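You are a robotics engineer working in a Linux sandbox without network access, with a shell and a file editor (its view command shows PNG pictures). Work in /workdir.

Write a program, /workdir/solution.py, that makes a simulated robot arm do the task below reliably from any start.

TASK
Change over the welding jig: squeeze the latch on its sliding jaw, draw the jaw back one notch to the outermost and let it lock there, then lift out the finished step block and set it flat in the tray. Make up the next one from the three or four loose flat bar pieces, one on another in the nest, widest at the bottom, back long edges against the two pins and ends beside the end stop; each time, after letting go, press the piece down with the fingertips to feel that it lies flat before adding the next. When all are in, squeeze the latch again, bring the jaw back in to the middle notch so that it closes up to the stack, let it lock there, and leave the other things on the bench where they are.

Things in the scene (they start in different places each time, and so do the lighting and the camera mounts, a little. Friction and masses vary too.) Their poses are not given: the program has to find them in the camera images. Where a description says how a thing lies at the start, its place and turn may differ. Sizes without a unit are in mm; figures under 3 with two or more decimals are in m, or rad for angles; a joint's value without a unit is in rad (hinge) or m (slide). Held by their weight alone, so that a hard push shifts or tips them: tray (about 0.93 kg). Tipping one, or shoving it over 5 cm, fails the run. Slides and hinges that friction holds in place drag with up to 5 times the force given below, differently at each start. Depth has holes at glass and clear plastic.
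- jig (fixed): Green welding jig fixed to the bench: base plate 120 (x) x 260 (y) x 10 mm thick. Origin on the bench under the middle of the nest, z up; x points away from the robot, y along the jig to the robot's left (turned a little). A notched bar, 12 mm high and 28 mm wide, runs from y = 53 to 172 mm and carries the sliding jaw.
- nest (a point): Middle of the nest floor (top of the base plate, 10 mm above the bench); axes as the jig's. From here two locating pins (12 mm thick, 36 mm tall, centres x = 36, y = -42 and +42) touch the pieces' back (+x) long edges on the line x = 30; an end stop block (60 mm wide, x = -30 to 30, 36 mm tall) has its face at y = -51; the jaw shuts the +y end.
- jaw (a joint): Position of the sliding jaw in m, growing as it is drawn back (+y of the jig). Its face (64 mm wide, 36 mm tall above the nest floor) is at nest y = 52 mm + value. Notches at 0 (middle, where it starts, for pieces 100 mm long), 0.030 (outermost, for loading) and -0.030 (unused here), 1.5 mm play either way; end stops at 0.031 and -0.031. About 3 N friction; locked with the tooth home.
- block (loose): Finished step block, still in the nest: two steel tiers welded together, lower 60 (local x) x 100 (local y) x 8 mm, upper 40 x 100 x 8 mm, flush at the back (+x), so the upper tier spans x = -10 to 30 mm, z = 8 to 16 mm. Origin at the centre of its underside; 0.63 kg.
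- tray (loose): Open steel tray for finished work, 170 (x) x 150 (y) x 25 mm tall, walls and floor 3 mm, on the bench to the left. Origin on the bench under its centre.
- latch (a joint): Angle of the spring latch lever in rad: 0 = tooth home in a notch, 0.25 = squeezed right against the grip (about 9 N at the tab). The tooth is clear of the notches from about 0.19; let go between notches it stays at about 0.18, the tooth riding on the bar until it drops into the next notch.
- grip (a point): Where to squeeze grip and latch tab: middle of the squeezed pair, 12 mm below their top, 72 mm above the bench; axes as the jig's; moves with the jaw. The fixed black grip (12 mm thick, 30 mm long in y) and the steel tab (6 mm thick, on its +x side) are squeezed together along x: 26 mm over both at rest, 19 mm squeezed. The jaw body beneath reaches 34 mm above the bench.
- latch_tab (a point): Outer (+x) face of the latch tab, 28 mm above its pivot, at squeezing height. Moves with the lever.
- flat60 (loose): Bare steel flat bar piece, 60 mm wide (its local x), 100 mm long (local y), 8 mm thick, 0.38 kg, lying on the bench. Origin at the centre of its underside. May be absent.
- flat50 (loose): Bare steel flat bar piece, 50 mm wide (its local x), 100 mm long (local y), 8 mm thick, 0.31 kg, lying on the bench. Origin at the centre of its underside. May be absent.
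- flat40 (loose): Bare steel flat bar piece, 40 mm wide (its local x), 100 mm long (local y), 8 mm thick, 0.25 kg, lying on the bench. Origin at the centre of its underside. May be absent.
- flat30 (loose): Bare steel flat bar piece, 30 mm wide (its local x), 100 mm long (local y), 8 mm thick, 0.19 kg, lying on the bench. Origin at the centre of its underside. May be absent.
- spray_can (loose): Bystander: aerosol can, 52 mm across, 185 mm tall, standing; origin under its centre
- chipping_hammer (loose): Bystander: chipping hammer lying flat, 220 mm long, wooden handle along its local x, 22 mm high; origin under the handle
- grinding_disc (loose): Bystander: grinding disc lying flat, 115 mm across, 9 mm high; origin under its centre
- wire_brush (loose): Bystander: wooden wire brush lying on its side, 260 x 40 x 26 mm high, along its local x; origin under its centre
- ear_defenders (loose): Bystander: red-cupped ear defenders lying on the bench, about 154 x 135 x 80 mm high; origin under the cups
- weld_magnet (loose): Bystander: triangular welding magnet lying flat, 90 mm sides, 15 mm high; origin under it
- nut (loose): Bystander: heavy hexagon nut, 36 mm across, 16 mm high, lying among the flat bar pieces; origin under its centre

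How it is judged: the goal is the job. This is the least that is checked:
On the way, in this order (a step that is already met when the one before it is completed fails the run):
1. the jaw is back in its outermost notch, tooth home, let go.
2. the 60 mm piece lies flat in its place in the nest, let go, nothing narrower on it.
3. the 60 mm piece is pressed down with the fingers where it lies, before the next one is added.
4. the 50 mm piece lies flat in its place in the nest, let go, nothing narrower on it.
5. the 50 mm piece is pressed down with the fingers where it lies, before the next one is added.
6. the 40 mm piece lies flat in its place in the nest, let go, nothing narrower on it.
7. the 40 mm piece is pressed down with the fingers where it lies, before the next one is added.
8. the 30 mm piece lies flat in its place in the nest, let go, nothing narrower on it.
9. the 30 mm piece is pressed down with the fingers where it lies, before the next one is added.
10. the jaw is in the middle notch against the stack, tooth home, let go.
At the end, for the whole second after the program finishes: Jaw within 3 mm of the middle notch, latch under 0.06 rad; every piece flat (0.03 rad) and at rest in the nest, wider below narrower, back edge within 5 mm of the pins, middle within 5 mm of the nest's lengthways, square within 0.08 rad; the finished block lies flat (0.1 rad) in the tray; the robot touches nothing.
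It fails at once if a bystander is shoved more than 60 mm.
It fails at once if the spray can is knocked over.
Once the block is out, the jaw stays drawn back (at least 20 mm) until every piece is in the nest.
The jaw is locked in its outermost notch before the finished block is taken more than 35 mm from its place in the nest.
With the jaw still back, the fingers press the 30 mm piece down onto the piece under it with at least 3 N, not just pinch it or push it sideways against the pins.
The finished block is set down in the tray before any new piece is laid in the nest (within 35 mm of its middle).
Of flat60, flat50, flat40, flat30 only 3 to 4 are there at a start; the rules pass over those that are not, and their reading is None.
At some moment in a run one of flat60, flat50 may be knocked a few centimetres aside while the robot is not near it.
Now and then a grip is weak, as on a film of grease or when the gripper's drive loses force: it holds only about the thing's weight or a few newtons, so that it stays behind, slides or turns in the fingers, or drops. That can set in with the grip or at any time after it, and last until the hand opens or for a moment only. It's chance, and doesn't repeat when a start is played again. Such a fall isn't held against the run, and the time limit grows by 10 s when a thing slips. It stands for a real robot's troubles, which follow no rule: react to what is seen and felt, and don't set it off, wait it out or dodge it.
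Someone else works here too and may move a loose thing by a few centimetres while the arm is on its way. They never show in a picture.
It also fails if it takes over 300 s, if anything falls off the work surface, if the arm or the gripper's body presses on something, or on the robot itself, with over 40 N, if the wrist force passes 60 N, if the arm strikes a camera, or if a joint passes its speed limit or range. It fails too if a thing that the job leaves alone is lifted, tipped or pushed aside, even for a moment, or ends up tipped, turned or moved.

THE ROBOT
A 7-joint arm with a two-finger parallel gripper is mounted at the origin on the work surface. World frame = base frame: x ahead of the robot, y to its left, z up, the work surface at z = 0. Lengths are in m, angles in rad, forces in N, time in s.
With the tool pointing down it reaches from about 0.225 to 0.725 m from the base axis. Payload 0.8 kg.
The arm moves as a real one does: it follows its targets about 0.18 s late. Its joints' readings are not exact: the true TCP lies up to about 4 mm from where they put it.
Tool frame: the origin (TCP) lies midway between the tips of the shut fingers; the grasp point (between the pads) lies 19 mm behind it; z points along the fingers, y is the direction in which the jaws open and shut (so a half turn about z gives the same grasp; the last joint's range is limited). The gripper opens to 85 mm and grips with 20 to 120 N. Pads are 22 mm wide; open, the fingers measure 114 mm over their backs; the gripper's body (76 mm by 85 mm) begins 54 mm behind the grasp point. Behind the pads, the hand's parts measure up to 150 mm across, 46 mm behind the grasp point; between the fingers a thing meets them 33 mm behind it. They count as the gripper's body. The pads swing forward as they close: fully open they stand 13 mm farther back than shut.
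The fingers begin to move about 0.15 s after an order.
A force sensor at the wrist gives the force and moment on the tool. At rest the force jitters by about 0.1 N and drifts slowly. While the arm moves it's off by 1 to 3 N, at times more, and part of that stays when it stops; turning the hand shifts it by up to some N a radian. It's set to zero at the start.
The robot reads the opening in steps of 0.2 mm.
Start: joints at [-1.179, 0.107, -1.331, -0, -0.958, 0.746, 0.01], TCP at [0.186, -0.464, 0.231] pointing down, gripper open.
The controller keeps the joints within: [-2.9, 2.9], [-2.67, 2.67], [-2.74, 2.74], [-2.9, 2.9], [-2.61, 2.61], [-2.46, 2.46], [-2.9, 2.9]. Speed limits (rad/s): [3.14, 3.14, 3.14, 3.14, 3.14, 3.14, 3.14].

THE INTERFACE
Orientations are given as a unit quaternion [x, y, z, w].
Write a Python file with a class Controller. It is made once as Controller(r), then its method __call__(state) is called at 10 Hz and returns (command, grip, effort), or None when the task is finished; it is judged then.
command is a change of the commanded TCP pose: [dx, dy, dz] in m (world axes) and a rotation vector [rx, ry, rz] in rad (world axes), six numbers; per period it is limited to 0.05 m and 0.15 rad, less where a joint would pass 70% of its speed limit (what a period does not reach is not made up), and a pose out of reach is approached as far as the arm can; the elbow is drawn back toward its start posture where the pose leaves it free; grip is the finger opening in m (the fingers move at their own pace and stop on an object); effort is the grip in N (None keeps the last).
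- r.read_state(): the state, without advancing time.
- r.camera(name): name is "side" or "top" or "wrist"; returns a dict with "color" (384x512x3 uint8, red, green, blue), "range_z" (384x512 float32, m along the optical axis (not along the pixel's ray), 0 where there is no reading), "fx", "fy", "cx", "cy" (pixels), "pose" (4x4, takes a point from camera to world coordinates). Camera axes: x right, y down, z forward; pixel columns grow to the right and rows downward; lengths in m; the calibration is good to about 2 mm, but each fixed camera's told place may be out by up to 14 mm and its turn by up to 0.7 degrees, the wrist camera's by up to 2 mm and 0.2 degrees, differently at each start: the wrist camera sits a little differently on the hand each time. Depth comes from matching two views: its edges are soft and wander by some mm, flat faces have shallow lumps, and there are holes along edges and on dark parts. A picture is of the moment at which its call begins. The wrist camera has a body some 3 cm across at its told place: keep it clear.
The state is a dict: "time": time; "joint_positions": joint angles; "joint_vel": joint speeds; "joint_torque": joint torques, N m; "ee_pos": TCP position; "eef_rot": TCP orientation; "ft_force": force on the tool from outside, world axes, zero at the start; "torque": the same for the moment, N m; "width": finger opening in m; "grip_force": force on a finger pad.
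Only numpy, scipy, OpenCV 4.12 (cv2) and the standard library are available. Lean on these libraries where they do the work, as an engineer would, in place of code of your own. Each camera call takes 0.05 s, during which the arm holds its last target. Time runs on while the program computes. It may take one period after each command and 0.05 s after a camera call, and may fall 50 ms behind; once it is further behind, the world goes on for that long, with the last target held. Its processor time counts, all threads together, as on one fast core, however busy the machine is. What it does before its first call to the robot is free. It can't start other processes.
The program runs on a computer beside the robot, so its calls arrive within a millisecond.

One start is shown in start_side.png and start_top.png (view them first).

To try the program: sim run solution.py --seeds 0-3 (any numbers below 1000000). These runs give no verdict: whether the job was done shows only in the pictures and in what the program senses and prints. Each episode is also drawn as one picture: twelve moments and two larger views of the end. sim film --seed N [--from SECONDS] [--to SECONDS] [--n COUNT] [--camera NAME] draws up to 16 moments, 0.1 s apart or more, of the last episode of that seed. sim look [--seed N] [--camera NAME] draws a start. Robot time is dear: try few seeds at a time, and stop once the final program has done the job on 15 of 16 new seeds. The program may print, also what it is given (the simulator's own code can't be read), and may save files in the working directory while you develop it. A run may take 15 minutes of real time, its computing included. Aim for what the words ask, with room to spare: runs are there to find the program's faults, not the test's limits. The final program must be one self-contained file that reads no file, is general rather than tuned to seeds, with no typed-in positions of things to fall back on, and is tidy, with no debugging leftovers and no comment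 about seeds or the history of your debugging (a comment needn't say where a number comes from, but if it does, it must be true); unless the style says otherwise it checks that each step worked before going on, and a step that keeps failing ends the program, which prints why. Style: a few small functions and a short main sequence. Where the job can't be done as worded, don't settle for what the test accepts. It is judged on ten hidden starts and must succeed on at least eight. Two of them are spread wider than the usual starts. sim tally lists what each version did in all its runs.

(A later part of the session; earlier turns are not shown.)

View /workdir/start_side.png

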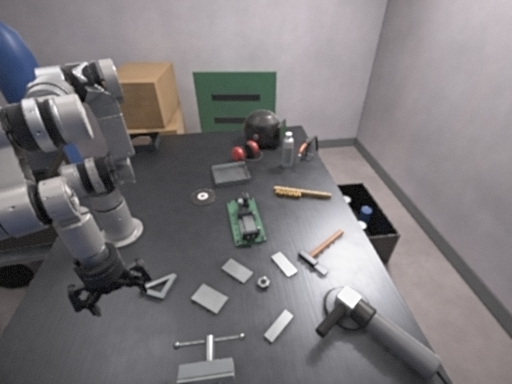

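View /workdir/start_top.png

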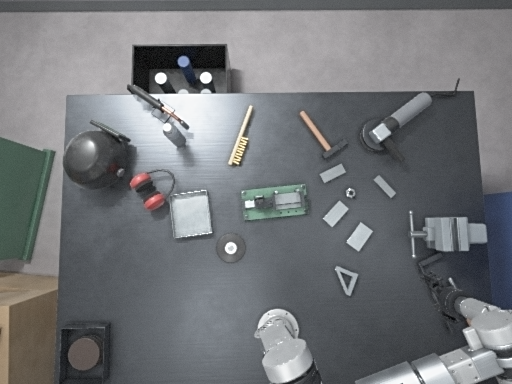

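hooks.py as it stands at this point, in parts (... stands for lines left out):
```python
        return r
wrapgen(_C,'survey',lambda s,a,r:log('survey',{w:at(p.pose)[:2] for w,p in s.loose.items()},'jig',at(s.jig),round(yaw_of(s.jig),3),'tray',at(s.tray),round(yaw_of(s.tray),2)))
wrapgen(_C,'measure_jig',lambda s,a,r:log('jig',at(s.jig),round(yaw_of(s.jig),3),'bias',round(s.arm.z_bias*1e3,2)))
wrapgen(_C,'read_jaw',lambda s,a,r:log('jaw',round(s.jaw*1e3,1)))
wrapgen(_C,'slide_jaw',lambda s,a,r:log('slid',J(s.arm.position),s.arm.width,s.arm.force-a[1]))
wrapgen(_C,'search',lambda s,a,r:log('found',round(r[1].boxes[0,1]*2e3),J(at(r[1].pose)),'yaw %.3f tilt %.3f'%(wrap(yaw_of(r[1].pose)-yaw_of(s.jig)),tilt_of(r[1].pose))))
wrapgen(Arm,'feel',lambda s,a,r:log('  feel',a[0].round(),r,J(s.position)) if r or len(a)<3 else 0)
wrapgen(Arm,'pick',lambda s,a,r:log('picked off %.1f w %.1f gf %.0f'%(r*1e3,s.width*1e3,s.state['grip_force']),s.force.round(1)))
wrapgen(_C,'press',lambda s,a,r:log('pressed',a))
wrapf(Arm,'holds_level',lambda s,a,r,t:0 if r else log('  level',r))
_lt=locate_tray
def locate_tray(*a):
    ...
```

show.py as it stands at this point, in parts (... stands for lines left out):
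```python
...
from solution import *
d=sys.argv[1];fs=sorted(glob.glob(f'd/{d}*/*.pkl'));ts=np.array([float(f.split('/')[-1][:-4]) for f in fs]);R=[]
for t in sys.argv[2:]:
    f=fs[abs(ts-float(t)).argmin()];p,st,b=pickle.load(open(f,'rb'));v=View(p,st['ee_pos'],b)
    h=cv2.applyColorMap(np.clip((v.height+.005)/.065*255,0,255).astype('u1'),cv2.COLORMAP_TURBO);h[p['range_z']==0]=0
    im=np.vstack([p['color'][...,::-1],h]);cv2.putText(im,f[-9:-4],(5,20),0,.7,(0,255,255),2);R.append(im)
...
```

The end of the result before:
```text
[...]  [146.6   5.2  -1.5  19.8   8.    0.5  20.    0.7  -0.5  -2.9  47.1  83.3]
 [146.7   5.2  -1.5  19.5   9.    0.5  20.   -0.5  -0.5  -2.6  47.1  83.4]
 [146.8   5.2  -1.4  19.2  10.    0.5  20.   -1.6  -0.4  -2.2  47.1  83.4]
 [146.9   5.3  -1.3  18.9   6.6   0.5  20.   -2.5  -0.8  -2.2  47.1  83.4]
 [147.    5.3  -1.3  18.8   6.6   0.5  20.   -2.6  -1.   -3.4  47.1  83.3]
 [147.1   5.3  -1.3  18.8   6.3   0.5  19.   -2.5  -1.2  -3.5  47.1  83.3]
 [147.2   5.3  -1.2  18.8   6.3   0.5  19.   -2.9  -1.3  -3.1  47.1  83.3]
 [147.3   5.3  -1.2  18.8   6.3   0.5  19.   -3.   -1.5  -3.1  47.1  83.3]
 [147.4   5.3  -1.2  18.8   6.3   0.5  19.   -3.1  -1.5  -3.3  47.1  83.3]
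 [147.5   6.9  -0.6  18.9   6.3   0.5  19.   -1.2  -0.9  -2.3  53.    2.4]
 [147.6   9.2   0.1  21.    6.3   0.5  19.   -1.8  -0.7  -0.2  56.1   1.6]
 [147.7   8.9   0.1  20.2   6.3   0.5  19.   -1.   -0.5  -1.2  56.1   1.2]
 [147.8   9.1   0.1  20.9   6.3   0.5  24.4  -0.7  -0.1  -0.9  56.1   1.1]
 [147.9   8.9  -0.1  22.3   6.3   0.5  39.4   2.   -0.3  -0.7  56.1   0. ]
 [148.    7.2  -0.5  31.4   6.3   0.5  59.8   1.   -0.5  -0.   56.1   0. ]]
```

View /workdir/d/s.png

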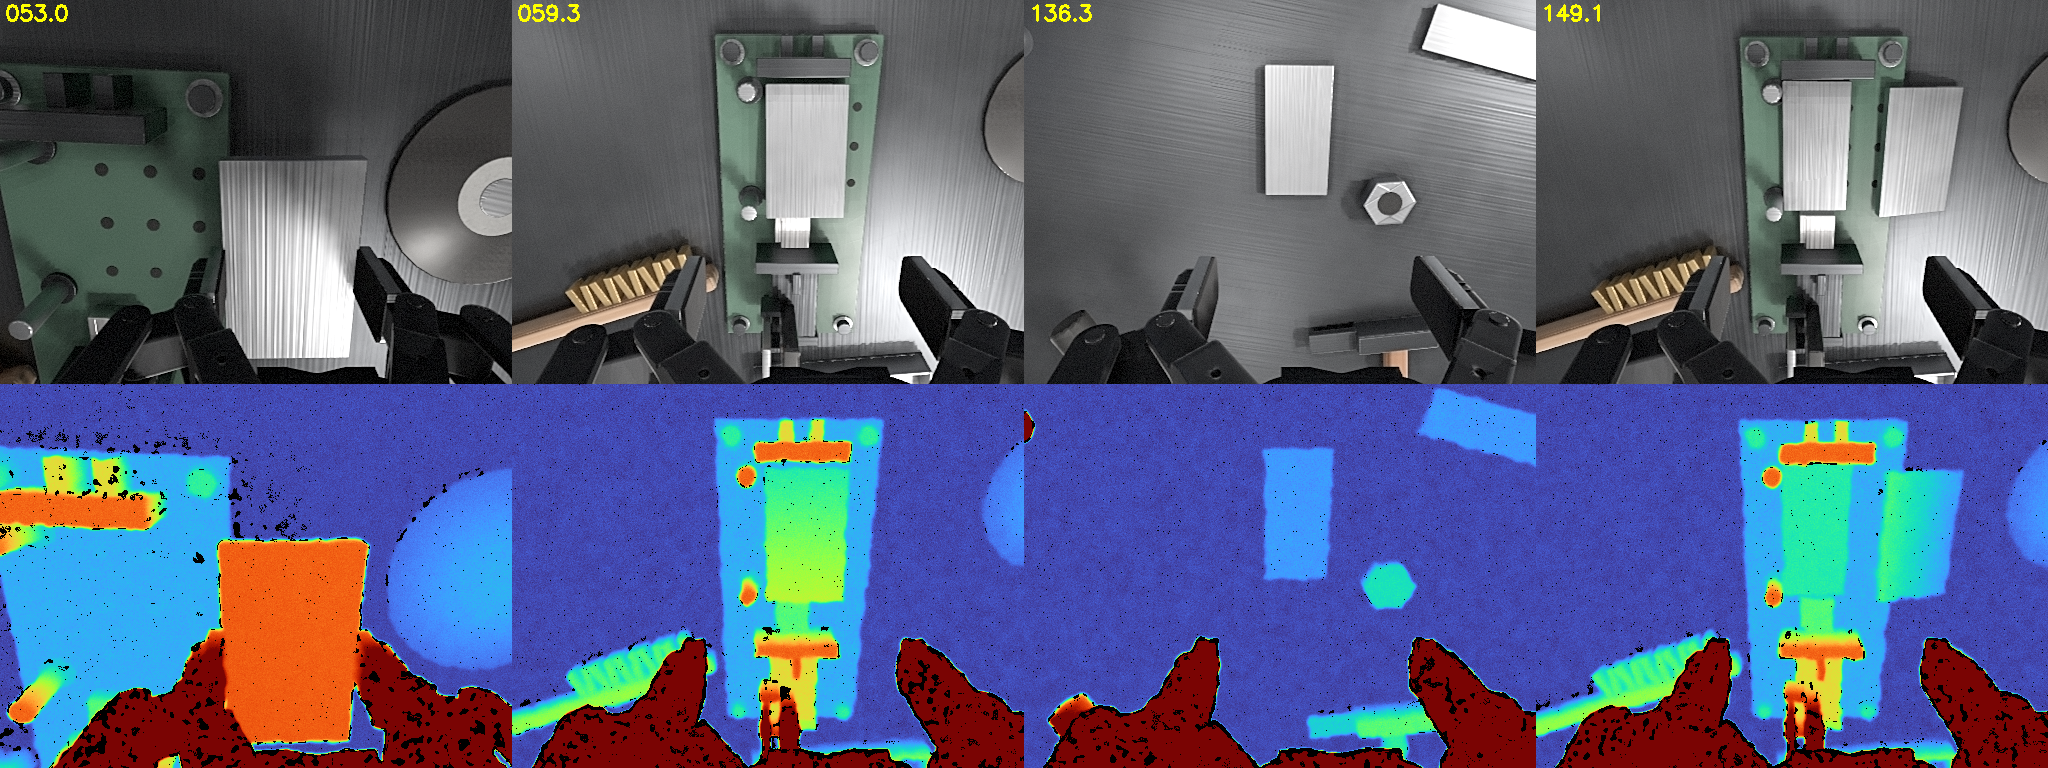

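```bash
cd /workdir; python3 - <<'E'
s=open('solution.py').read()
def rep(a,b):
    global s
    assert s.count(a)==1,a
    s=s.replace(a,b)
rep("""                     (0, 12, 97, 127, 34, 84), (20, 26, 97, 127, 34, 83)])
""","""                     (0, 12, 97, 127, 34, 84)])
TAB, TAB_PIVOT = MM * np.array([(-3, 3, -15, 15, 14, 39)]), MM * np.array([23, 112, 44])
""")
rep("NEST_Z, PINS_X, STOP_Y = 10 * MM, 30 * MM, -51 * MM","NEST_Z, BAR_Z, PINS_X, STOP_Y = 10 * MM, 22 * MM, 30 * MM, -51 * MM")
rep("EFFORT = 80","EFFORT = 60")
rep("""    def __init__(self, picture, tcp, z_bias):
        depth, camera = picture["range_z"], picture["pose"]
""","""    def __init__(self, picture, state, z_bias):
        depth, camera, tcp = picture["range_z"], picture["pose"], np.array(state["ee_pos"])
""")
rep("""        hand = points[..., 2] > tcp[2] - 20 * MM
        self.clear = ~ndimage.maximum_filter(hand, 13)
        self.valid = self.clear & ~holes
""","""        in_tool = (points - tcp + z_bias * UP) @ Rotation.from_quat(state["eef_rot"]).as_matrix()
        x, y, z = np.moveaxis(in_tool, 2, 0)
        hand = (abs(x) < 0.075) & (z < 0.015) & (abs(y) < state["width"] / 2 + 0.02 - np.minimum(z, 0))
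        self.in_hand = in_tool[~holes & (abs(y) < 10 * MM) & (abs(z) < 0.02) & (x > -0.015)]
        self.clear = ~ndimage.maximum_filter(hand, 13)
        self.valid = self.clear & ~holes
""")
rep("""    def faces(self, known=()):""","""    def shows(self, part, others=()):
        \"\"\"Whether the heights are as expected nearly everywhere the part should be seen.\"\"\"
        model = self.render([part, *others])
        own = ndimage.minimum_filter(model > self.render(others) + MM, 5) & self.valid
        return own.sum() > 100 and np.mean(abs(model - self.height)[own] < 3.5 * MM) > 0.75

    def faces(self, known=()):""")
s=s[:s.index("class Arm:")]+'''class Arm:
    """Moves, guarded moves, looks and grips; keeps a height map of the bench up to date.

    The arm is springy and sags under a load, so exact moves are corrected from the measured position.
    """

    def __init__(self, robot):
        self.robot = robot
        self.state = robot.read_state()
        self.goal = self.measured()
        self.opening = self.slack = OPEN    # the opening ordered, and the one to let go with
        self.held = None                    # width of the thing in the fingers
        self.z_bias = 0.0
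        self.map = np.full(MAP_SHAPE, np.nan)

    position = property(lambda self: np.array(self.state["ee_pos"]))
    force = property(lambda self: np.array(self.state["ft_force"]))
    width = property(lambda self: self.state["width"])

    def measured(self):
        rotation = Rotation.from_quat(self.state["eef_rot"]) * Rotation.from_quat([1, 0, 0, 0])
        tilt = lean(rotation.apply(UP))
        yaw = yaw_of((Rotation.from_rotvec(-tilt) * rotation).as_matrix())
        bearing = np.arctan2(self.position[1], self.position[0])
        return np.array([*self.position, *tilt[:2], bearing + wrap(yaw - bearing, 2 * np.pi)])

    def step(self, goal):
        turn = (hand_rotation(goal) * hand_rotation(self.goal).inv()).as_rotvec()
        command, self.goal = np.r_[goal[:3] - self.goal[:3], turn], goal
        yield command, self.opening, EFFORT
        if self.held and self.width < self.held - 7 * MM:
            self.held = None
            raise Setback("it slipped out of the fingers")

    def shift(self, offset):
        yield from self.step(self.goal + np.r_[offset, 0, 0, 0])

    def wait(self, periods):
        for _ in range(periods):
            yield from self.step(self.goal)

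    def settle(self):
        for _ in range(12):
            yield from self.wait(1)
            if np.abs(self.state["joint_vel"]).max() < 0.012:
                return

    def glide(self, goal, speed=0.3):
        """Straight move with a soft start and stop; halts if the hand runs into something."""
        start, before = self.goal, self.force
        goal = np.r_[goal, start[len(goal):]]
        distance, turn = np.linalg.norm((goal - start)[:3]), np.linalg.norm((goal - start)[3:])
        seconds = max(1.57 * distance / speed, 1.57 * turn / 1.3, np.sqrt(4 * distance))
        for phase in np.linspace(0, np.pi, int(seconds * 10) + 2)[1:]:
            yield from self.step(start + (goal - start) * (1 - np.cos(phase)) / 2)
            if np.linalg.norm(self.force - before) > 22:
                yield from self.shift(self.position - self.goal[:3])
                raise Setback("the hand ran into something")

    def aim(self, target):
        """Take out the small difference that is left between the measured position and the target."""
        yield from self.wait(2)
        for _ in range(8):
            error = target[:3] - self.position
            if np.linalg.norm(error * (0.6, 0.6, 1)) < 0.4 * MM:
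                break
            yield from self.shift(np.clip(0.3 * error, -MM, MM))
        self.goal = np.r_[target[:3], self.goal[3:]]

    def feel(self, direction, reach, pace=1.5 * MM, threshold=2.5):
        """Creep along a line until something resists, and rest on it. Returns whether it did."""
        rest, start, sag = self.force, self.position, self.position - self.goal[:3]
        steps = max(int(np.ceil(reach / pace)), 1)
        for advance in [reach / steps] * steps + [0, 0]:
            astray = start - self.position
            yield from self.shift(direction * advance + 0.2 * (astray - direction * (astray @ direction)))
            if (rest - self.force) @ direction > threshold:
                yield from self.shift(direction * ((self.position - sag - self.goal[:3]) @ direction + 0.5 * MM))
                yield from self.wait(1)
                return True
        return False

    def comply(self, rest, periods):
        """Give way to sideways forces."""
        for _ in range(periods):
            yield from self.shift(np.clip(0.2 * (self.force - rest), -1.5, 1.5) * (MM, MM, 0))

    def fingers(self, opening):
        self.opening = opening
        yield from self.wait(2)
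        for _ in range(15):
            before = self.width
            yield from self.wait(1)
            if abs(self.width - before) < 0.3 * MM:
                return

    def let_go(self):
        self.held = None
        yield from self.fingers(self.slack)
        yield from self.rise()

    def rise(self):
        yield from self.glide([*self.goal[:2], max(self.goal[2], 0.11)])

    def safe_height(self, start, end):
        """Lowest TCP height at which fingers, load, hand and camera clear the mapped things on the way."""
        x, y = np.mgrid[-60:112:4, -84:85:4].reshape(2, -1) * MM
        low = (abs(x) < 58 * MM) & (abs(y) < (self.held or OPEN) / 2 + 15 * MM)
        rise = np.where(low, 0, np.where(x < 45 * MM, 55 * MM, 115 * MM))
        outline, heights = np.c_[x, y, 0 * x], np.nan_to_num(self.map)
        return 14 * MM + max((heights[cells(hand_rotation(g).apply(outline) + g[:3])] - rise).max()
                             for g in np.linspace(start, end, 25))

    def travel(self, goal):
        """Go to the goal or above it, rising first if anything stands in the way."""
        height = self.safe_height(self.goal, goal)
        if self.goal[2] < height:
            yield from self.glide([*self.goal[:2], height])
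        yield from self.glide([*goal[:2], max(goal[2], height), *goal[3:]], 0.25 if self.held else 0.3)

    def look(self):
        yield from self.settle()
        self.goal = self.measured()
        view = View(self.robot.camera("wrist"), self.state, self.z_bias)
        self.map = np.where(np.isnan(view.map), self.map, view.map)
        return view

    def look_at(self, pose, height=0.125):
        """Look down on the pose with the hand turned as for gripping there."""
        yaw = yaw_across(pose)
        yield from self.travel(hand_goal(at(frame((*pose[:2, 3], height), yaw), x=-0.04), yaw))
        return (yield from self.look())

    def pick(self, view, part):
        """Grip the part across its width, near its middle where the fingers have room, and lift it a little."""
        width, normal = 2 * part.boxes[0, 1], part.pose[:3, 2]
        shift, gap = choose_grip(view, part)
        self.opening = self.slack = width + 2 * gap
        grasp = hand_goal(at(part.pose, y=shift, z=TIP_GAP - tip_setback(width)), yaw_across(part.pose), normal)
        back = np.r_[normal, 0, 0, 0]
        yield from self.glide(grasp + 0.045 * back)
        if not (yield from self.look()).shows(part):
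            raise Setback("it has moved")
        yield from self.glide(grasp + 0.02 * back, 0.1)
        yield from self.aim(grasp + 0.02 * back)
        if (yield from self.feel(-normal, 0.018, 2.5 * MM, 4.0)):
            raise Setback("a finger came down on something")
        yield from self.glide(grasp)
        yield from self.aim(grasp)
        yield from self.fingers(0.0)
        if abs(self.width + 2 * MM - width) > 3 * MM:
            raise Setback("the fingers did not close on it")
        self.held, self.slack = width, width + 20 * MM

    def set_down(self, spot, yaw):
        """Lower the held thing onto the level surface at the spot and let go."""
        goal = hand_goal(spot + (TIP_GAP - tip_setback(self.held)) * UP, yaw)
        yield from self.travel(goal + np.r_[0.04 * UP, 0, 0, 0])
        if held_offset((yield from self.look())) is not None:
            yield from self.glide([*goal[:2], goal[2] + 9 * MM], 0.1)
            yield from self.settle()
        yield from self.feel(-UP, self.goal[2] - goal[2] + 8 * MM, 2 * MM, 5.0)
        yield from self.let_go()


# ---------------------------------------------------------------- the job

class Controller:
    def __init__(self, robot):
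        self.arm = Arm(robot)
        self.jig = self.tray = self.block = None
        self.jaw, self.latch = MIDDLE_NOTCH, 0.0
        self.loose, self.stack = {}, {}     # the flats by width: still to lay in, and laid in and pressed
        self.commands = self.main()

    def __call__(self, state):
        self.arm.state = state
        try:
            return next(self.commands, None)
        except (GiveUp, Setback) as reason:
            print("Stopped:", reason)
            return None

    def main(self):
        yield from self.survey()
        yield from self.measure_jig()
        yield from self.insist("draw the jaw back", self.move_jaw, OUTER_NOTCH)
        yield from self.insist("take the block to the tray", self.unload_block)
        for _ in range(3 * len(WIDTHS)):
            yield from self.insist("lay in the next piece", self.add_piece)
            if not self.loose and (yield from self.close_up()):
                print("Done: stacked the pieces", *self.stack)
                return
        raise GiveUp("the stack does not stay in place")

    def close_up(self):
        """Bring the jaw in if the stack stands as it should. Returns whether it still does afterwards."""
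        if not (yield from self.review_stack()):
            return False
        yield from self.insist("bring the jaw in", self.move_jaw, MIDDLE_NOTCH)
        if (yield from self.review_stack()):
            return True
        yield from self.insist("draw the jaw back", self.move_jaw, OUTER_NOTCH)
        return False

    def insist(self, name, attempt, *arguments):
        """Repeat a step, which checks its own result, until it works."""
        for _ in range(TRIES):
            try:
                return (yield from attempt(*arguments))
            except Setback as reason:
                print(f"{self.arm.state['time']:.1f} s, {name}: {reason}")
                yield from self.arm.let_go()
        raise GiveUp(f"could not {name} in {TRIES} tries")

    # -------- finding things

    def jaw_parts(self, jaw, latch):
        slide, lever = self.jig @ frame((0, jaw, 0)), frame(TAB_PIVOT)
        lever[:3, :3] = Rotation.from_euler("y", -latch).as_matrix()
        return [Part(slide, JAW), Part(slide @ lever, TAB)]

    def jig_parts(self):
        return [Part(self.jig, JIG), *self.jaw_parts(self.jaw, self.latch)]

    def jig_goal(self, x, y, z):
        return hand_goal(at(self.jig, x, y, z), yaw_of(self.jig) - np.pi / 2)

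    def near_nest(self, points):
        x, y, _ = local(self.jig, points).T
        return (abs(x) < 0.13) & (abs(y) < 0.1)

    def under_hand(self):
        return frame((*self.arm.position[:2], self.jig[2, 3]), self.arm.goal[5] + np.pi / 2)

    def survey(self):
        """Sweep the camera over the reachable bench; find the flats, the jig and the tray."""
        green, sightings = [], []
        for bearing in np.arange(-1.05, 0.95, 0.28):
            yield from self.arm.glide(hand_goal(at(frame(0.26 * UP, bearing), x=0.48), bearing - np.pi / 2))
            view = yield from self.arm.look()
            green.append(view.green_points())
            sightings += [(np.linalg.norm(at(face.pose) - view.eye), face) for face in view.faces()
                          if abs(face.height - THICK) < 3 * MM and tilt_of(face.pose) < 0.1]
        for _, face in sorted(sightings, key=lambda sighting: -sighting[0]):
            self.loose[face.width] = Part(face.pose @ frame(-THICK * UP), flat_shape(face.width))
        if len(self.loose) < 3:
            raise GiveUp(f"only {len(self.loose)} flat pieces are in sight")
        self.jig = locate_jig(np.vstack(green))
        score, self.tray = locate_tray(self.arm.map)
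        if score < 0.4:
            raise GiveUp("the tray is not in sight")

    def look_at_nest(self):
        yield from self.arm.travel(self.jig_goal(8 * MM, 30 * MM, 0.13))
        return (yield from self.arm.look())

    def measure_jig(self):
        """Fit the jig from close by, then touch the block in it to correct the camera's heights."""
        arm = self.arm
        view = yield from self.look_at_nest()
        self.jig[2, 3] = view.floor
        for _ in range(2):
            self.block = view.fit(Part(self.jig @ frame(NEST_Z * UP), BLOCK), self.jig_parts())
            self.jig = view.fit(Part(self.jig, np.vstack([JIG, JAW])), [self.block]).pose
        arm.opening = 0.0
        top = NEST_Z + BLOCK[-1, 5]
        yield from arm.glide(self.jig_goal(10 * MM, 0, top + 8 * MM), 0.15)
        yield from arm.settle()
        if not (yield from arm.feel(-UP, 18 * MM)):
            raise GiveUp("the block is not where it was seen")
        arm.z_bias = local(self.jig, arm.position)[2] - top
        self.jig[2, 3] += arm.z_bias
        self.block.pose[2, 3] += arm.z_bias
        yield from arm.rise()

    def search(self, last_seen, recognise):
        """Look where a thing was last known, then all around there. Returns the view and the thing."""
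        self.arm.opening = OPEN
        if np.hypot(*local(self.jig, at(last_seen))[:2]) < 0.04:
            view = yield from self.look_at_nest()
        else:
            view = yield from self.arm.look_at(last_seen)
        part = recognise(view, last_seen)
        for offset in ((0, 0), (0, -0.09), (0, 0.09), (-0.09, 0), (0.06, 0)):
            if part:
                break
            view = yield from self.arm.look_at(frame(at(last_seen) + (*offset, 0)), 0.21)
            part = recognise(view, last_seen)
        if not part:
            raise Setback("it is not in sight")
        if np.linalg.norm(at(part.pose) - view.eye) > 0.29:
            view = yield from self.arm.look_at(part.pose)
            part = recognise(view, part.pose) or part
        return view, part

    def find_flat(self, width):
        known = self.jig_parts() + list(self.stack.values())
        known += [part for w, part in self.loose.items() if w != width and not self.near_nest(at(part.pose))]

        def recognise(view, near):
            faces = [f for f in view.faces(known) if f.width == width and f.height < 0.06 and not self.in_tray(f.pose)]
            if faces:
                return view.fit(Part(nearest(faces, near).pose @ frame(-THICK * UP), flat_shape(width)), known)
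        view, self.loose[width] = yield from self.search(self.loose[width].pose, recognise)
        return view

    def find_block(self):
        known = self.jig_parts()

        def recognise(view, near):
            faces = [f for f in view.faces(known) if f.width == 40 and f.height > 12 * MM]
            if faces:
                tier = nearest(faces, near).pose
                turns = [Part(tier @ frame(0, turn) @ frame(MM * np.array([-10, 0, -16])), BLOCK) for turn in (0, np.pi)]
                misfit = view.misfit_function(turns, known, 4)
                return view.fit(min(turns, key=lambda part: misfit([part])), known)
        view, self.block = yield from self.search(self.block.pose, recognise)
        return view

    # -------- the jaw

    def read_jaw(self):
        """Measure the jaw's position and the latch's angle from above the grip."""
        self.arm.opening = OPEN
        yield from self.arm.travel(self.jig_goal(GRIP[0], GRIP[1] + self.jaw + 0.02, 0.14))
        view = yield from self.arm.look()
        ends = self.jaw_parts(-5 * MM, 0) + self.jaw_parts(32 * MM, 0)
        misfit = view.misfit_function(ends, [Part(self.jig, JIG), self.block, *self.stack.values()], 4)
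        self.jaw = min(MM * np.arange(-5, 33, 0.5), key=lambda jaw: misfit(self.jaw_parts(jaw, 0)))
        self.latch = min(np.arange(0, 0.25, 0.03), key=lambda latch: misfit(self.jaw_parts(self.jaw, latch)))

    def move_jaw(self, notch):
        arm = self.arm
        yield from self.read_jaw()
        arm.opening = arm.slack = 48 * MM
        x, y, z = GRIP + (2 * MM, self.jaw, -10 * MM)
        yield from arm.glide(self.jig_goal(x, y, z + 45 * MM))
        yield from arm.glide(self.jig_goal(x, y, z), 0.1)
        yield from arm.settle()
        rest = arm.force
        arm.opening = 0.0
        yield from arm.comply(rest, 9)
        if not 14 * MM < arm.width < 21 * MM:
            raise Setback("the latch did not squeeze")
        yield from self.slide_jaw(notch - self.jaw, rest)
        yield from arm.let_go()
        self.jaw = notch
        yield from self.read_jaw()
        if self.latch > 0.1 or abs(self.jaw - notch) > 2.5 * MM:
            raise Setback(f"the jaw is at {self.jaw / MM:.1f} mm with the latch at {self.latch:.2f} rad")

    def slide_jaw(self, distance, rest):
        """Draw the squeezed grip along the bar until it has gone the distance or is stopped."""
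        arm, start = self.arm, self.arm.position
        across, way = self.jig[:3, 0], np.sign(distance) * self.jig[:3, 1]
        for _ in range(70):
            force, left = arm.force - rest, abs(distance) - (arm.position - start) @ way
            if left < 0.4 * MM or -force @ way > 28:
                break
            pace = np.clip(left / 6, 0.3 * MM, 2.5 * MM)
            yield from arm.shift(way * pace + across * np.clip(0.1 * force @ across, -0.5, 0.5) * MM)
        yield from arm.shift(way * ((arm.position - arm.goal[:3]) @ way))
        yield from arm.wait(2)
        yield from arm.comply(rest, 3)

    # -------- the block

    def in_tray(self, pose):
        return np.all(abs(local(self.tray, at(pose))[:2]) < (0.06, 0.05))

    def unload_block(self):
        view = yield from self.find_block()
        if not self.block_in_tray(view):
            yield from self.arm.pick(view, self.block)
            try:
                yield from self.carry_block()
            finally:
                self.block = Part(self.under_hand(), BLOCK)
            if not self.block_in_tray((yield from self.find_block())):
                raise Setback("it does not lie flat in the tray")

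    def block_in_tray(self, view):
        pose = self.block.pose
        return self.in_tray(pose) and tilt_of(pose) < 0.05 and abs(pose[2, 3] - view.floor - 3 * MM) < 2 * MM

    def carry_block(self):
        """Draw the block out at the nest's open front and take it round the jaw, low over the bench."""
        arm, yaw = self.arm, yaw_of(self.jig) - np.pi / 2
        x, y, z = local(self.jig, arm.position)
        if np.hypot(x, y) < 0.01:
            yield from arm.glide(self.jig_goal(x - 3 * MM, y + 0.5 * MM, z + 20 * MM), 0.05)
            yield from arm.glide(self.jig_goal(-0.095, y + 3 * MM, z + 28 * MM), 0.2)
            yield from arm.travel(self.jig_goal(-0.095, min(local(self.jig, at(self.tray))[1], 0.24), 0.04))
        else:
            yield from arm.glide(arm.goal[:3] + 20 * MM * UP, 0.05)
        yaw += wrap(yaw_of(self.tray) - yaw, np.pi / 2)
        yield from arm.travel(hand_goal(at(self.tray, z=0.06), yaw))
        view = yield from arm.look()
        score, tray = locate_tray(view.map, self.tray)
        if score > 0.2:
            self.tray = tray
        spot = frame(at(self.tray, z=view.floor + 3 * MM), yaw)
        yield from arm.set_down(at(spot, x=-(held_offset(view) or 0)), yaw)

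    # -------- the stack

    def seat(self, width):
        """Where the piece belongs, in the jig's frame."""
        return np.array([PINS_X - width * MM / 2, STOP_Y + LENGTH / 2, NEST_Z + THICK * sum(w > width for w in self.stack)])

    def seated(self, part, width, leeway=1.0):
        x, y, z = local(self.jig, at(part.pose)) - self.seat(width) - (0, 1.5 * MM, 0)
        errors = np.abs([x, y, z, wrap(yaw_of(part.pose) - yaw_of(self.jig)), tilt_of(part.pose)])
        return np.all(errors < leeway * np.array([2.5 * MM, 3 * MM, 2.5 * MM, 0.03, 0.03]))

    def stack_stands(self, view):
        for width, part in self.stack.items():
            others = self.jig_parts() + [other for w, other in self.stack.items() if w != width]
            if not (view.shows(part, others) and self.seated(view.fit(part, others), width, 1.5)):
                return False
        return True

    def review_stack(self):
        """Count pieces as loose again, from the top down, until the rest stands as it should. True if all does."""
        view = yield from self.look_at_nest()
        count = len(self.stack)
        while not self.stack_stands(view):
            width, part = self.stack.popitem()
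            self.loose[width] = part
        return len(self.stack) == count

    def add_piece(self):
        """Lay the widest loose piece in its place and press it down, after clearing other pieces out of the way."""
        *narrower, width = sorted(self.loose)
        for other in narrower:
            if self.near_nest(at(self.loose[other].pose)):
                yield from self.move_piece((yield from self.find_flat(other)), other, self.set_aside)
        view = yield from self.find_flat(width)
        if not self.seated(self.loose[width], width):
            yield from self.move_piece(view, width, self.lay_in)
            yield from self.find_flat(width)
            if not self.seated(self.loose[width], width):
                raise Setback(f"the {width} mm piece does not lie in its place")
        yield from self.press(width)
        self.stack[width] = self.loose.pop(width)

    def move_piece(self, view, width, deliver):
        """Pick the piece up and deliver it, remembering where the hand last had it."""
        arm = self.arm
        yield from arm.pick(view, self.loose[width])
        try:
            yield from arm.glide(arm.goal[:3] + 20 * MM * UP, 0.1)
            trouble = yield from deliver(width)
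        finally:
            self.loose[width] = Part(self.under_hand(), flat_shape(width))
        if trouble:
            yield from self.review_stack()
            raise Setback(trouble)

    def set_aside(self, width):
        """Put the held piece on the nearest free place within easy reach."""
        spots = free_places(self.arm.map)
        spots = spots[(abs(np.hypot(*spots.T[:2]) - 0.47) < 0.17) & (np.linalg.norm(spots - at(self.jig), axis=1) > 0.19)]
        if not len(spots):
            raise GiveUp(f"there is no free place on the bench for the {width} mm piece")
        spot = spots[np.linalg.norm(spots - self.arm.position, axis=1).argmin()]
        yield from self.arm.set_down(spot + self.jig[2, 3] * UP, yaw_across(frame(spot)))

    def lay_in(self, width):
        """Take the held piece in through the nest's open front. If that cannot be, set it aside and return why."""
        arm = self.arm
        x, y, _ = local(self.jig, arm.position)
        front = -0.06 - width * MM / 2
        if x > front and y < -0.1:
            yield from arm.travel(self.jig_goal(front, -0.13, 0.04))
        yield from arm.travel(self.jig_goal(front, 5 * MM, 0.045))
        view = yield from arm.look()
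        offset = held_offset(view)
        if offset is not None and abs(offset) < 17 * MM and self.stack_stands(view):
            yield from self.locate_by_feel(width, offset)
            return None
        yield from self.set_aside(width)
        return "the piece is not held squarely, or the stack has been disturbed"

    def locate_by_feel(self, width, offset):
        """Feel for the end stop while above the notched bar, then for the stack's top, then for the pins."""
        arm, across, along = self.arm, self.jig[:3, 0], self.jig[:3, 1]
        x, y, z = self.seat(width)
        entry = self.jig_goal(x - 5 * MM, y + offset + 6 * MM, max(z, BAR_Z) + 6 * MM + TIP_GAP - tip_setback(arm.held))
        yield from arm.glide([*arm.goal[:2], max(arm.goal[2] - 0.01, entry[2])])
        yield from arm.glide(entry, 0.15)
        yield from arm.aim(entry)
        yield from arm.feel(-along, 13 * MM)
        yield from arm.aim(arm.position + 1.2 * MM * along)
        yield from arm.feel(-UP, max(BAR_Z - z, 0) + 12 * MM)
        yield from arm.aim(arm.position + 1.0 * MM * UP)
        yield from arm.feel(across, 14 * MM)
        yield from arm.feel(-UP, 5 * MM, 1.0 * MM)
        yield from arm.let_go()

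    def press(self, width):
        """Press on the piece's middle with the shut fingertips; it lies flat if its top is at the right height."""
        arm = self.arm
        x, y, z = self.seat(width) + THICK * UP
        arm.opening = 0.0
        yield from arm.glide(self.jig_goal(x, y, z + 0.04))
        yield from arm.glide(self.jig_goal(x, y, z + 5 * MM), 0.1)
        yield from arm.settle()
        rest = arm.force[2]
        yield from arm.feel(-UP, 11 * MM)
        for _ in range(10):
            yield from arm.shift(-UP * np.clip(0.08 * (10 - arm.force[2] + rest), -0.6, 0.6) * MM)
        pressed, proud = arm.force[2] - rest, local(self.jig, arm.position)[2] - z
        yield from arm.rise()
        if pressed < 5 or abs(proud) > 1.5 * MM:
            raise Setback(f"pressed with {pressed:.1f} N, the {width} mm piece's top is {proud / MM:.1f} mm off")
'''
rep("""        self.color = picture["color"]
""","""        self.color = picture["color"]
        self.map = np.full(MAP_SHAPE, np.nan)
        np.fmax.at(self.map, cells(self.points[self.valid]), self.height[self.valid])
""")
a=s.index("def finger_room");b=s.index("# ---------------------------------------------------------------- moving")
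s=s[:a]+'''def nearest(faces, pose):
    return min(faces, key=lambda face: np.linalg.norm(at(face.pose) - at(pose)))


def free_places(heights):
    """Points on the bench with room around them for a flat and the fingers."""
    seen = ndimage.maximum_filter(~np.isnan(heights), 5)
    taken = ndimage.minimum_filter(np.nan_to_num(heights) > 5 * MM, 2)
    places = MAP_CORNER + np.argwhere(ndimage.distance_transform_edt(seen & ~taken) * CELL > 0.085) * CELL
    return np.c_[places, np.zeros(len(places))]


def choose_grip(view, part):
    """Shift along the part and gap at its sides that keep the fingers off other things, as near its middle as can be."""
    half, shifts = part.boxes[0, 1], MM * np.arange(-39, 40, 3)
    x, y, z = local(part.pose, view.points[view.valid][::3]).T
    high = (z > 4.5 * MM) & (abs(x) > half + 4 * MM) & (abs(x) < 0.09) & (abs(y) < 0.09)
    across = abs(x[high]) - half - np.clip(z[high] / 2, 8 * MM, 15 * MM)
    along = abs(y[high] - shifts[:, None]) - 11 * MM
    options = [(room + gap / 3 - abs(shift) / 8, shift, gap) for gap in MM * np.array([8, 6, 4])
               for shift, room in zip(shifts, np.maximum(across - gap, along).min(axis=1, initial=5 * MM)) if room > 0]
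    if not options:
        raise Setback("there is no room for the fingers")
    return max(options)[1:]


def held_offset(view):
    """How far the held thing's middle lies from the TCP along the tool's x; None if it hangs askew or low."""
    points = view.in_hand[view.in_hand[:, 0] < 0.02]
    if len(points) < 200:
        return None
    points = points[abs(points[:, 2] - np.median(points[:, 2])) < 3 * MM]
    centre, normal = plane_through(points)
    if normal[2] < np.cos(0.05) or centre[2] > -4.5 * MM:
        return None
    top = view.in_hand[abs((view.in_hand - centre) @ normal) < 4 * MM]
    return np.percentile(top[:, 0], 99.5) + MM - LENGTH / 2


'''+s[b:]
open('solution.py','w').write(s)
h=open('hooks.py').read()
h=h.replace("round(s.jaw*1e3,1))","round(s.jaw*1e3,1),'latch',round(s.latch,2))")
h=h.replace("log('picked off %.1f w %.1f gf %.0f'%(r*1e3,s.width*1e3,s.state['grip_force']),s.force.round(1))","log('picked w %.1f gf %.0f'%(s.width*1e3,s.state['grip_force']),(local(a[1].pose,s.position)*1e3).round(1))")
h=h.replace("wrapf(Arm,'holds_level',lambda s,a,r,t:0 if r else log('  level',r))","""_ho=held_offset
def held_offset(v):
    r=_ho(v); p=v.in_hand[v.in_hand[:,0]<.02]
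    if len(p)>10: c,n=plane_through(p); log('  held',None if r is None else round(r*1e3,1),'top %.1f'%(c[2]*1e3),n[:2].round(3))
    return r
def _se(s,a,r,t):
    if len(a)>2: log('  stack',a[1],(J(at(a[0].pose))-s.seat(a[1])*1e3).round(1),round(wrap(yaw_of(a[0].pose)-yaw_of(s.jig)),3),r)
wrapf(_C,'seated',_se)
wrapf(View,'shows',lambda s,a,r,t:0 if r else log('  not shown',a[0].boxes[0,1]*2e3))""")
h=h.replace("if r or len(a)<3 else 0","if r or len(a)<4 else 0")
open('hooks.py','w').write(h)
E
sed -i "s/View(p,st\['ee_pos'\],b)/View(p,st,b)/" show.py; rm -r d/042b*; bash go.sh 0-1
```

```text
seed 0: ran (162.03 s, 2.93 s of it while the program computed)
  peaks (forces smoothed over 0.04 s; joint_speed as a share of its limit): {'wrist_N': 13.87, 'joint_speed': 0.5}; upsets: ['flat60 knocked at 68.5 s']
  printed:
    ID 042b4f03
      11.0 tray score 0.62 [0.557 0.353 0.   ] 0.05 cpu 0.67
      11.0 survey {30: array([ 0.3839, -0.2211]), 60: array([ 0.4866, -0.1645]), 50: array([ 0.4685, -0.3466])} jig [0.5954 0.054  0.    ] -0.048 tray [0.557 0.353 0.   ] 0.05
      16.9   feel [-0. -0. -1.] True [11.2 -0.4 27.9]
      17.5 jig [ 0.5951  0.0571 -0.0007] -0.066 bias 1.93
      18.7 jaw -0.5 latch 0.03
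      24.2 slid [  9.1 143.7  63. ] 0.018343 [-0.1728 -1.7349  4.9223]
      26.0 jaw 30.0 latch 0.03
      27.3 found 60 [-1.1  0.1 10.1] yaw 0.005 tilt 0.003
      32.0 picked w 58.1 gf 72 [ 1.2 -0.  -3.2]
      36.3 tray score 0.41 [0.557 0.353 0.   ] 0.05 cpu 0.70
      36.3   held 1.3 top -19.5 [-0.001 -0.004]
      37.8   held 1.2 top -19.5 [-0.    -0.002]
      39.7   feel [-0. -0. -1.] True [-55.7 295.1  -0.2]
      41.8 found 60 [-55.7 294.8   2.9] yaw 0.125 tilt 0.005
      45.3 found 60 [ -93.8 -228.8    0.2] yaw -1.459 tilt 0.001
      50.0 picked w 57.7 gf 69 [ 0.6  1.8 -3.1]
      53.4   held 0.5 top -11.8 [-0.007 -0.007]
      56.0   feel [-0. -1. -0.] True [-4.5 -1.2 24.6]
      58.6   feel [-0. -0. -1.] True [-4.9 -0.1  7.3]
      60.6   feel [ 1. -0.  0.] True [ 0.4 -0.3  7.1]
      61.1   feel [-0. -0. -1.] True [ 0.5 -0.3  7.2]
      63.1 found 60 [ 0.   0.1 10.2] yaw 0.004 tilt 0.003
      65.6   feel [-0. -0. -1.] True [ 1.4 -0.7 18. ]
      67.3 pressed (60,)
      69.8 found 50 [ -97.3 -410.3    0.1] yaw -1.346 tilt 0.003
      74.3 picked w 47.7 gf 66 [ 1.3  1.5 -0.7]
      78.0   held 1.3 top -9.3 [-0.001  0.005]
      78.0   not shown 60.0
      79.3   held 1.1 top -9.3 [0.003 0.004]
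      81.1   feel [-0. -0. -1.] True [-157.5  108.1   -0.8]
      83.7   not shown 60.0
    83.7 s, lay in the next piece: the piece is not held squarely, or the stack has been disturbed
      85.6 found 60 [-74.6   4.2   6.9] yaw 0.009 tilt 0.225
      89.4 picked w 57.7 gf 67 [ 1.4  0.1 -3.5]
      91.0   held 0.9 top -11.4 [-0.002  0.006]
      93.6   feel [-0. -1. -0.] True [-5.1 -0.8 24.4]
      96.1   feel [-0. -0. -1.] True [-4.9 -0.6  7.5]
      98.0   feel [ 1. -0.  0.] True [ 0.3 -0.8  8. ]
      98.7   feel [-0. -0. -1.] True [ 0.4 -0.8  7.9]
     100.7 found 60 [-0.1 -0.5 10.2] yaw 0.005 tilt 0.001
     103.2   feel [-0. -0. -1.] True [ 1.4 -0.6 18. ]
     104.9 pressed (60,)
     106.5 found 50 [-157.3  107.1    0.1] yaw 0.073 tilt 0.002
     111.0 picked w 47.7 gf 66 [ 2.2  1.1 -0.6]
     112.8   held 0.6 top -9.4 [ 0.001 -0.008]
     112.8   stack 60 [0.4 0.9 0.2] -0.006 True
     116.1   feel [-0. -1. -0.] True [ 0.1 -1.1 26.4]
     118.1   feel [-0. -0. -1.] True [-0.8  0.7 17.4]
     120.1   feel [ 1. -0.  0.] True [ 5.4  0.4 17.6]
     120.7   feel [-0. -0. -1.] True [ 5.5  0.3 17.5]
     122.7 found 50 [ 5.2  0.  18.1] yaw 0.003 tilt 0.002
     125.2   feel [-0. -0. -1.] True [ 6.  -0.6 26. ]
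     126.8 pressed (50,)
     128.9 found 30 [-193.3 -289.6    0.1] yaw -0.012 tilt 0.016
     133.4 picked w 27.6 gf 63 [ 1.1 -0.4  1.3]
     136.4   held 0.7 top -7.4 [-0.002  0.016]
     136.4   stack 60 [0.1 1.  0.2] -0.006 True
     136.4   stack 50 [0.5 2.3 0.1] -0.002 True
     139.6   feel [-0. -1. -0.] True [10.2 -0.7 32.9]
     141.4   feel [-0. -0. -1.] True [11.3  1.3 27.4]
     143.3   feel [ 1. -0.  0.] True [15.4  1.1 27.7]
     143.9   feel [-0. -0. -1.] True [15.4  1.1 27.4]
     145.8 found 30 [14.9  0.1 26.2] yaw -0.001 tilt 0.001
     148.3   feel [-0. -0. -1.] True [15.9 -0.6 34. ]
     149.9 pressed (30,)
     150.7   stack 60 [-0.1  0.9  0.2] 0.004 True
     150.7   stack 50 [-0.5  1.8  0.1] 0.003 True
     150.7   stack 30 [0.2 1.2 0.2] 0.001 True
     152.1 jaw 30.5 latch 0.03
     157.5 slid [  9.4 113.   62.7] 0.018343 [-0.3286 -0.5291  5.1209]
     159.3 jaw 0.0 latch 0.03
     160.6   stack 60 [-0.1  0.9  0.2] 0.006 True
     160.6   stack 50 [-0.2  1.3  0.1] -0.004 True
     160.6   stack 30 [0.1 2.2 0.2] -0.0 True
    Done: stacked the pieces 60 50 30
seed 1: ran (143.55 s, 2.7 s of it while the program computed)
  peaks (forces smoothed over 0.04 s; joint_speed as a share of its limit): {'wrist_N': 14.52, 'joint_speed': 0.58}; upsets: ['flat50 knocked at 44.2 s']
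  printed:
    ID 045e9555
      11.0 tray score 0.61 [0.475 0.431 0.   ] -0.01 cpu 0.65
      11.0 survey {60: array([ 0.5369, -0.1895]), 30: array([ 0.3193, -0.3038]), 50: array([ 0.519 , -0.3768])} jig [0.5137 0.1175 0.    ] 0.067 tray [0.475 0.431 0.   ] -0.01
      16.7   feel [-0. -0. -1.] True [11.2 -0.6 26.7]
      17.3 jig [ 0.5138  0.1204 -0.0007] 0.071 bias 0.7
      18.5 jaw -0.5 latch 0.03
      23.9 slid [  7.2 143.3  63. ] 0.018343 [-0.3306 -1.9225  5.8984]
      25.7 jaw 29.5 latch 0.03
      27.0 found 60 [-1.1 -0.9  9.9] yaw -0.001 tilt 0.001
      31.6 picked w 57.9 gf 72 [-0.5 -0.3 -2.8]
      36.0 tray score 0.44 [0.473 0.431 0.   ] -0.01 cpu 0.71
      36.0   held -0.3 top -18.7 [-0.004 -0.065]
      37.5   held -0.2 top -18.7 [-0.009 -0.062]
      39.3   feel [-0. -0. -1.] True [-17.3 313.8   0.1]
      41.4 found 60 [-15.2 315.4   2.8] yaw -0.069 tilt 0.004
      45.1 found 60 [   0.5 -307.2   -0.2] yaw 0.472 tilt 0.002
      50.3 picked w 57.7 gf 69 [ 0.9 -2.3 -2.2]
      53.6   held -0.4 top -10.4 [-0.007  0.006]
      56.9   feel [ 0. -1. -0.] True [-4.6 -2.  24.7]
      59.5   feel [-0. -0. -1.] True [-3.6 -2.   7.7]
      61.3   feel [1. 0. 0.] True [-1.7 -2.   7.6]
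      61.8   feel [-0. -0. -1.] True [-1.7 -2.   7.7]
      63.8 found 60 [ 0.3 -1.6  9.8] yaw 0.000 tilt 0.001
      66.3   feel [-0. -0. -1.] True [ 1.  -0.8 18. ]
      68.0 pressed (60,)
      71.0 found 50 [ -58.7 -443.2   -0.2] yaw -1.558 tilt 0.001
      75.6 picked w 47.7 gf 66 [  1.2 -31.1  -0.6]
      79.5   held None top -6.8 [ 0.055 -0.002]
      80.9   held None top -6.8 [0.05  0.016]
      83.1   feel [-0. -0. -1.] True [-170.9   82.4    2.6]
      85.7   stack 60 [ 0.1  0.1 -0.2] -0.002 True
    85.7 s, lay in the next piece: the piece is not held squarely, or the stack has been disturbed
      87.7 found 50 [-166.7  113.7    0. ] yaw -0.063 tilt 0.002
      92.4 picked w 47.7 gf 66 [ 2.1  1.3 -0.6]
      94.3   held 1.5 top -8.8 [-0.004  0.007]
      94.3   stack 60 [-0.1  0.3 -0.2] -0.007 True
      96.9   feel [ 0. -1. -0.] True [ 0.7 -0.4 26.4]
      99.0   feel [-0. -0. -1.] True [ 1.7  0.8 17.3]
     100.7   feel [1. 0. 0.] True [ 3.3  0.7 17.4]
     101.2   feel [-0. -0. -1.] True [ 3.4  0.8 17.4]
     103.2 found 50 [ 5.   0.4 17.9] yaw 0.001 tilt 0.002
     105.6   feel [-0. -0. -1.] True [ 6.  -0.6 26. ]
     107.2 pressed (50,)
     109.8 found 30 [-222.8 -407.4    0. ] yaw -0.876 tilt 0.007
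     114.4 picked w 27.6 gf 63 [2.  0.2 1.8]
     118.1   held 1.1 top -6.3 [-0.002  0.018]
     118.1   stack 60 [ 0.1 -1.  -0.2] -0.003 True
     118.1   stack 50 [-0.2  1.4 -0.1] -0.006 True
     121.5   feel [ 0. -1. -0.] True [10.3 -0.6 33.1]
     123.3   feel [-0. -0. -1.] True [11.6  1.1 27.7]
     125.1   feel [1. 0. 0.] True [13.4  0.8 28. ]
     125.6   feel [-0. -0. -1.] True [13.4  0.8 27.8]
     127.5 found 30 [15.2 -0.2 25.9] yaw 0.009 tilt 0.003
     129.9   feel [-0. -0. -1.] True [15.9 -0.5 34. ]
     131.5 pressed (30,)
     132.3   stack 60 [ 0.5 -0.3 -0.2] -0.004 True
     132.3   stack 50 [ 0.2 -0.1 -0.1] -0.006 True
     132.3   stack 30 [ 0.1  1.2 -0.1] -0.002 True
     133.7 jaw 30.0 latch 0.03
     139.0 slid [  7.3 113.1  62.8] 0.018343 [ 1.022  -1.2107  5.6859]
     140.8 jaw 0.5 latch 0.03
     142.1   stack 60 [ 0.   0.7 -0.2] -0.007 True
     142.1   stack 50 [ 0.   1.5 -0.1] 0.002 True
     142.1   stack 30 [-0.1  2.3 -0.1] 0.003 True
    Done: stacked the pieces 60 50 30
seed 0 drawn, picture: /workdir/pics/film_5_0.png
seed 1 drawn, picture: /workdir/pics/film_5_1.png
2 run
```

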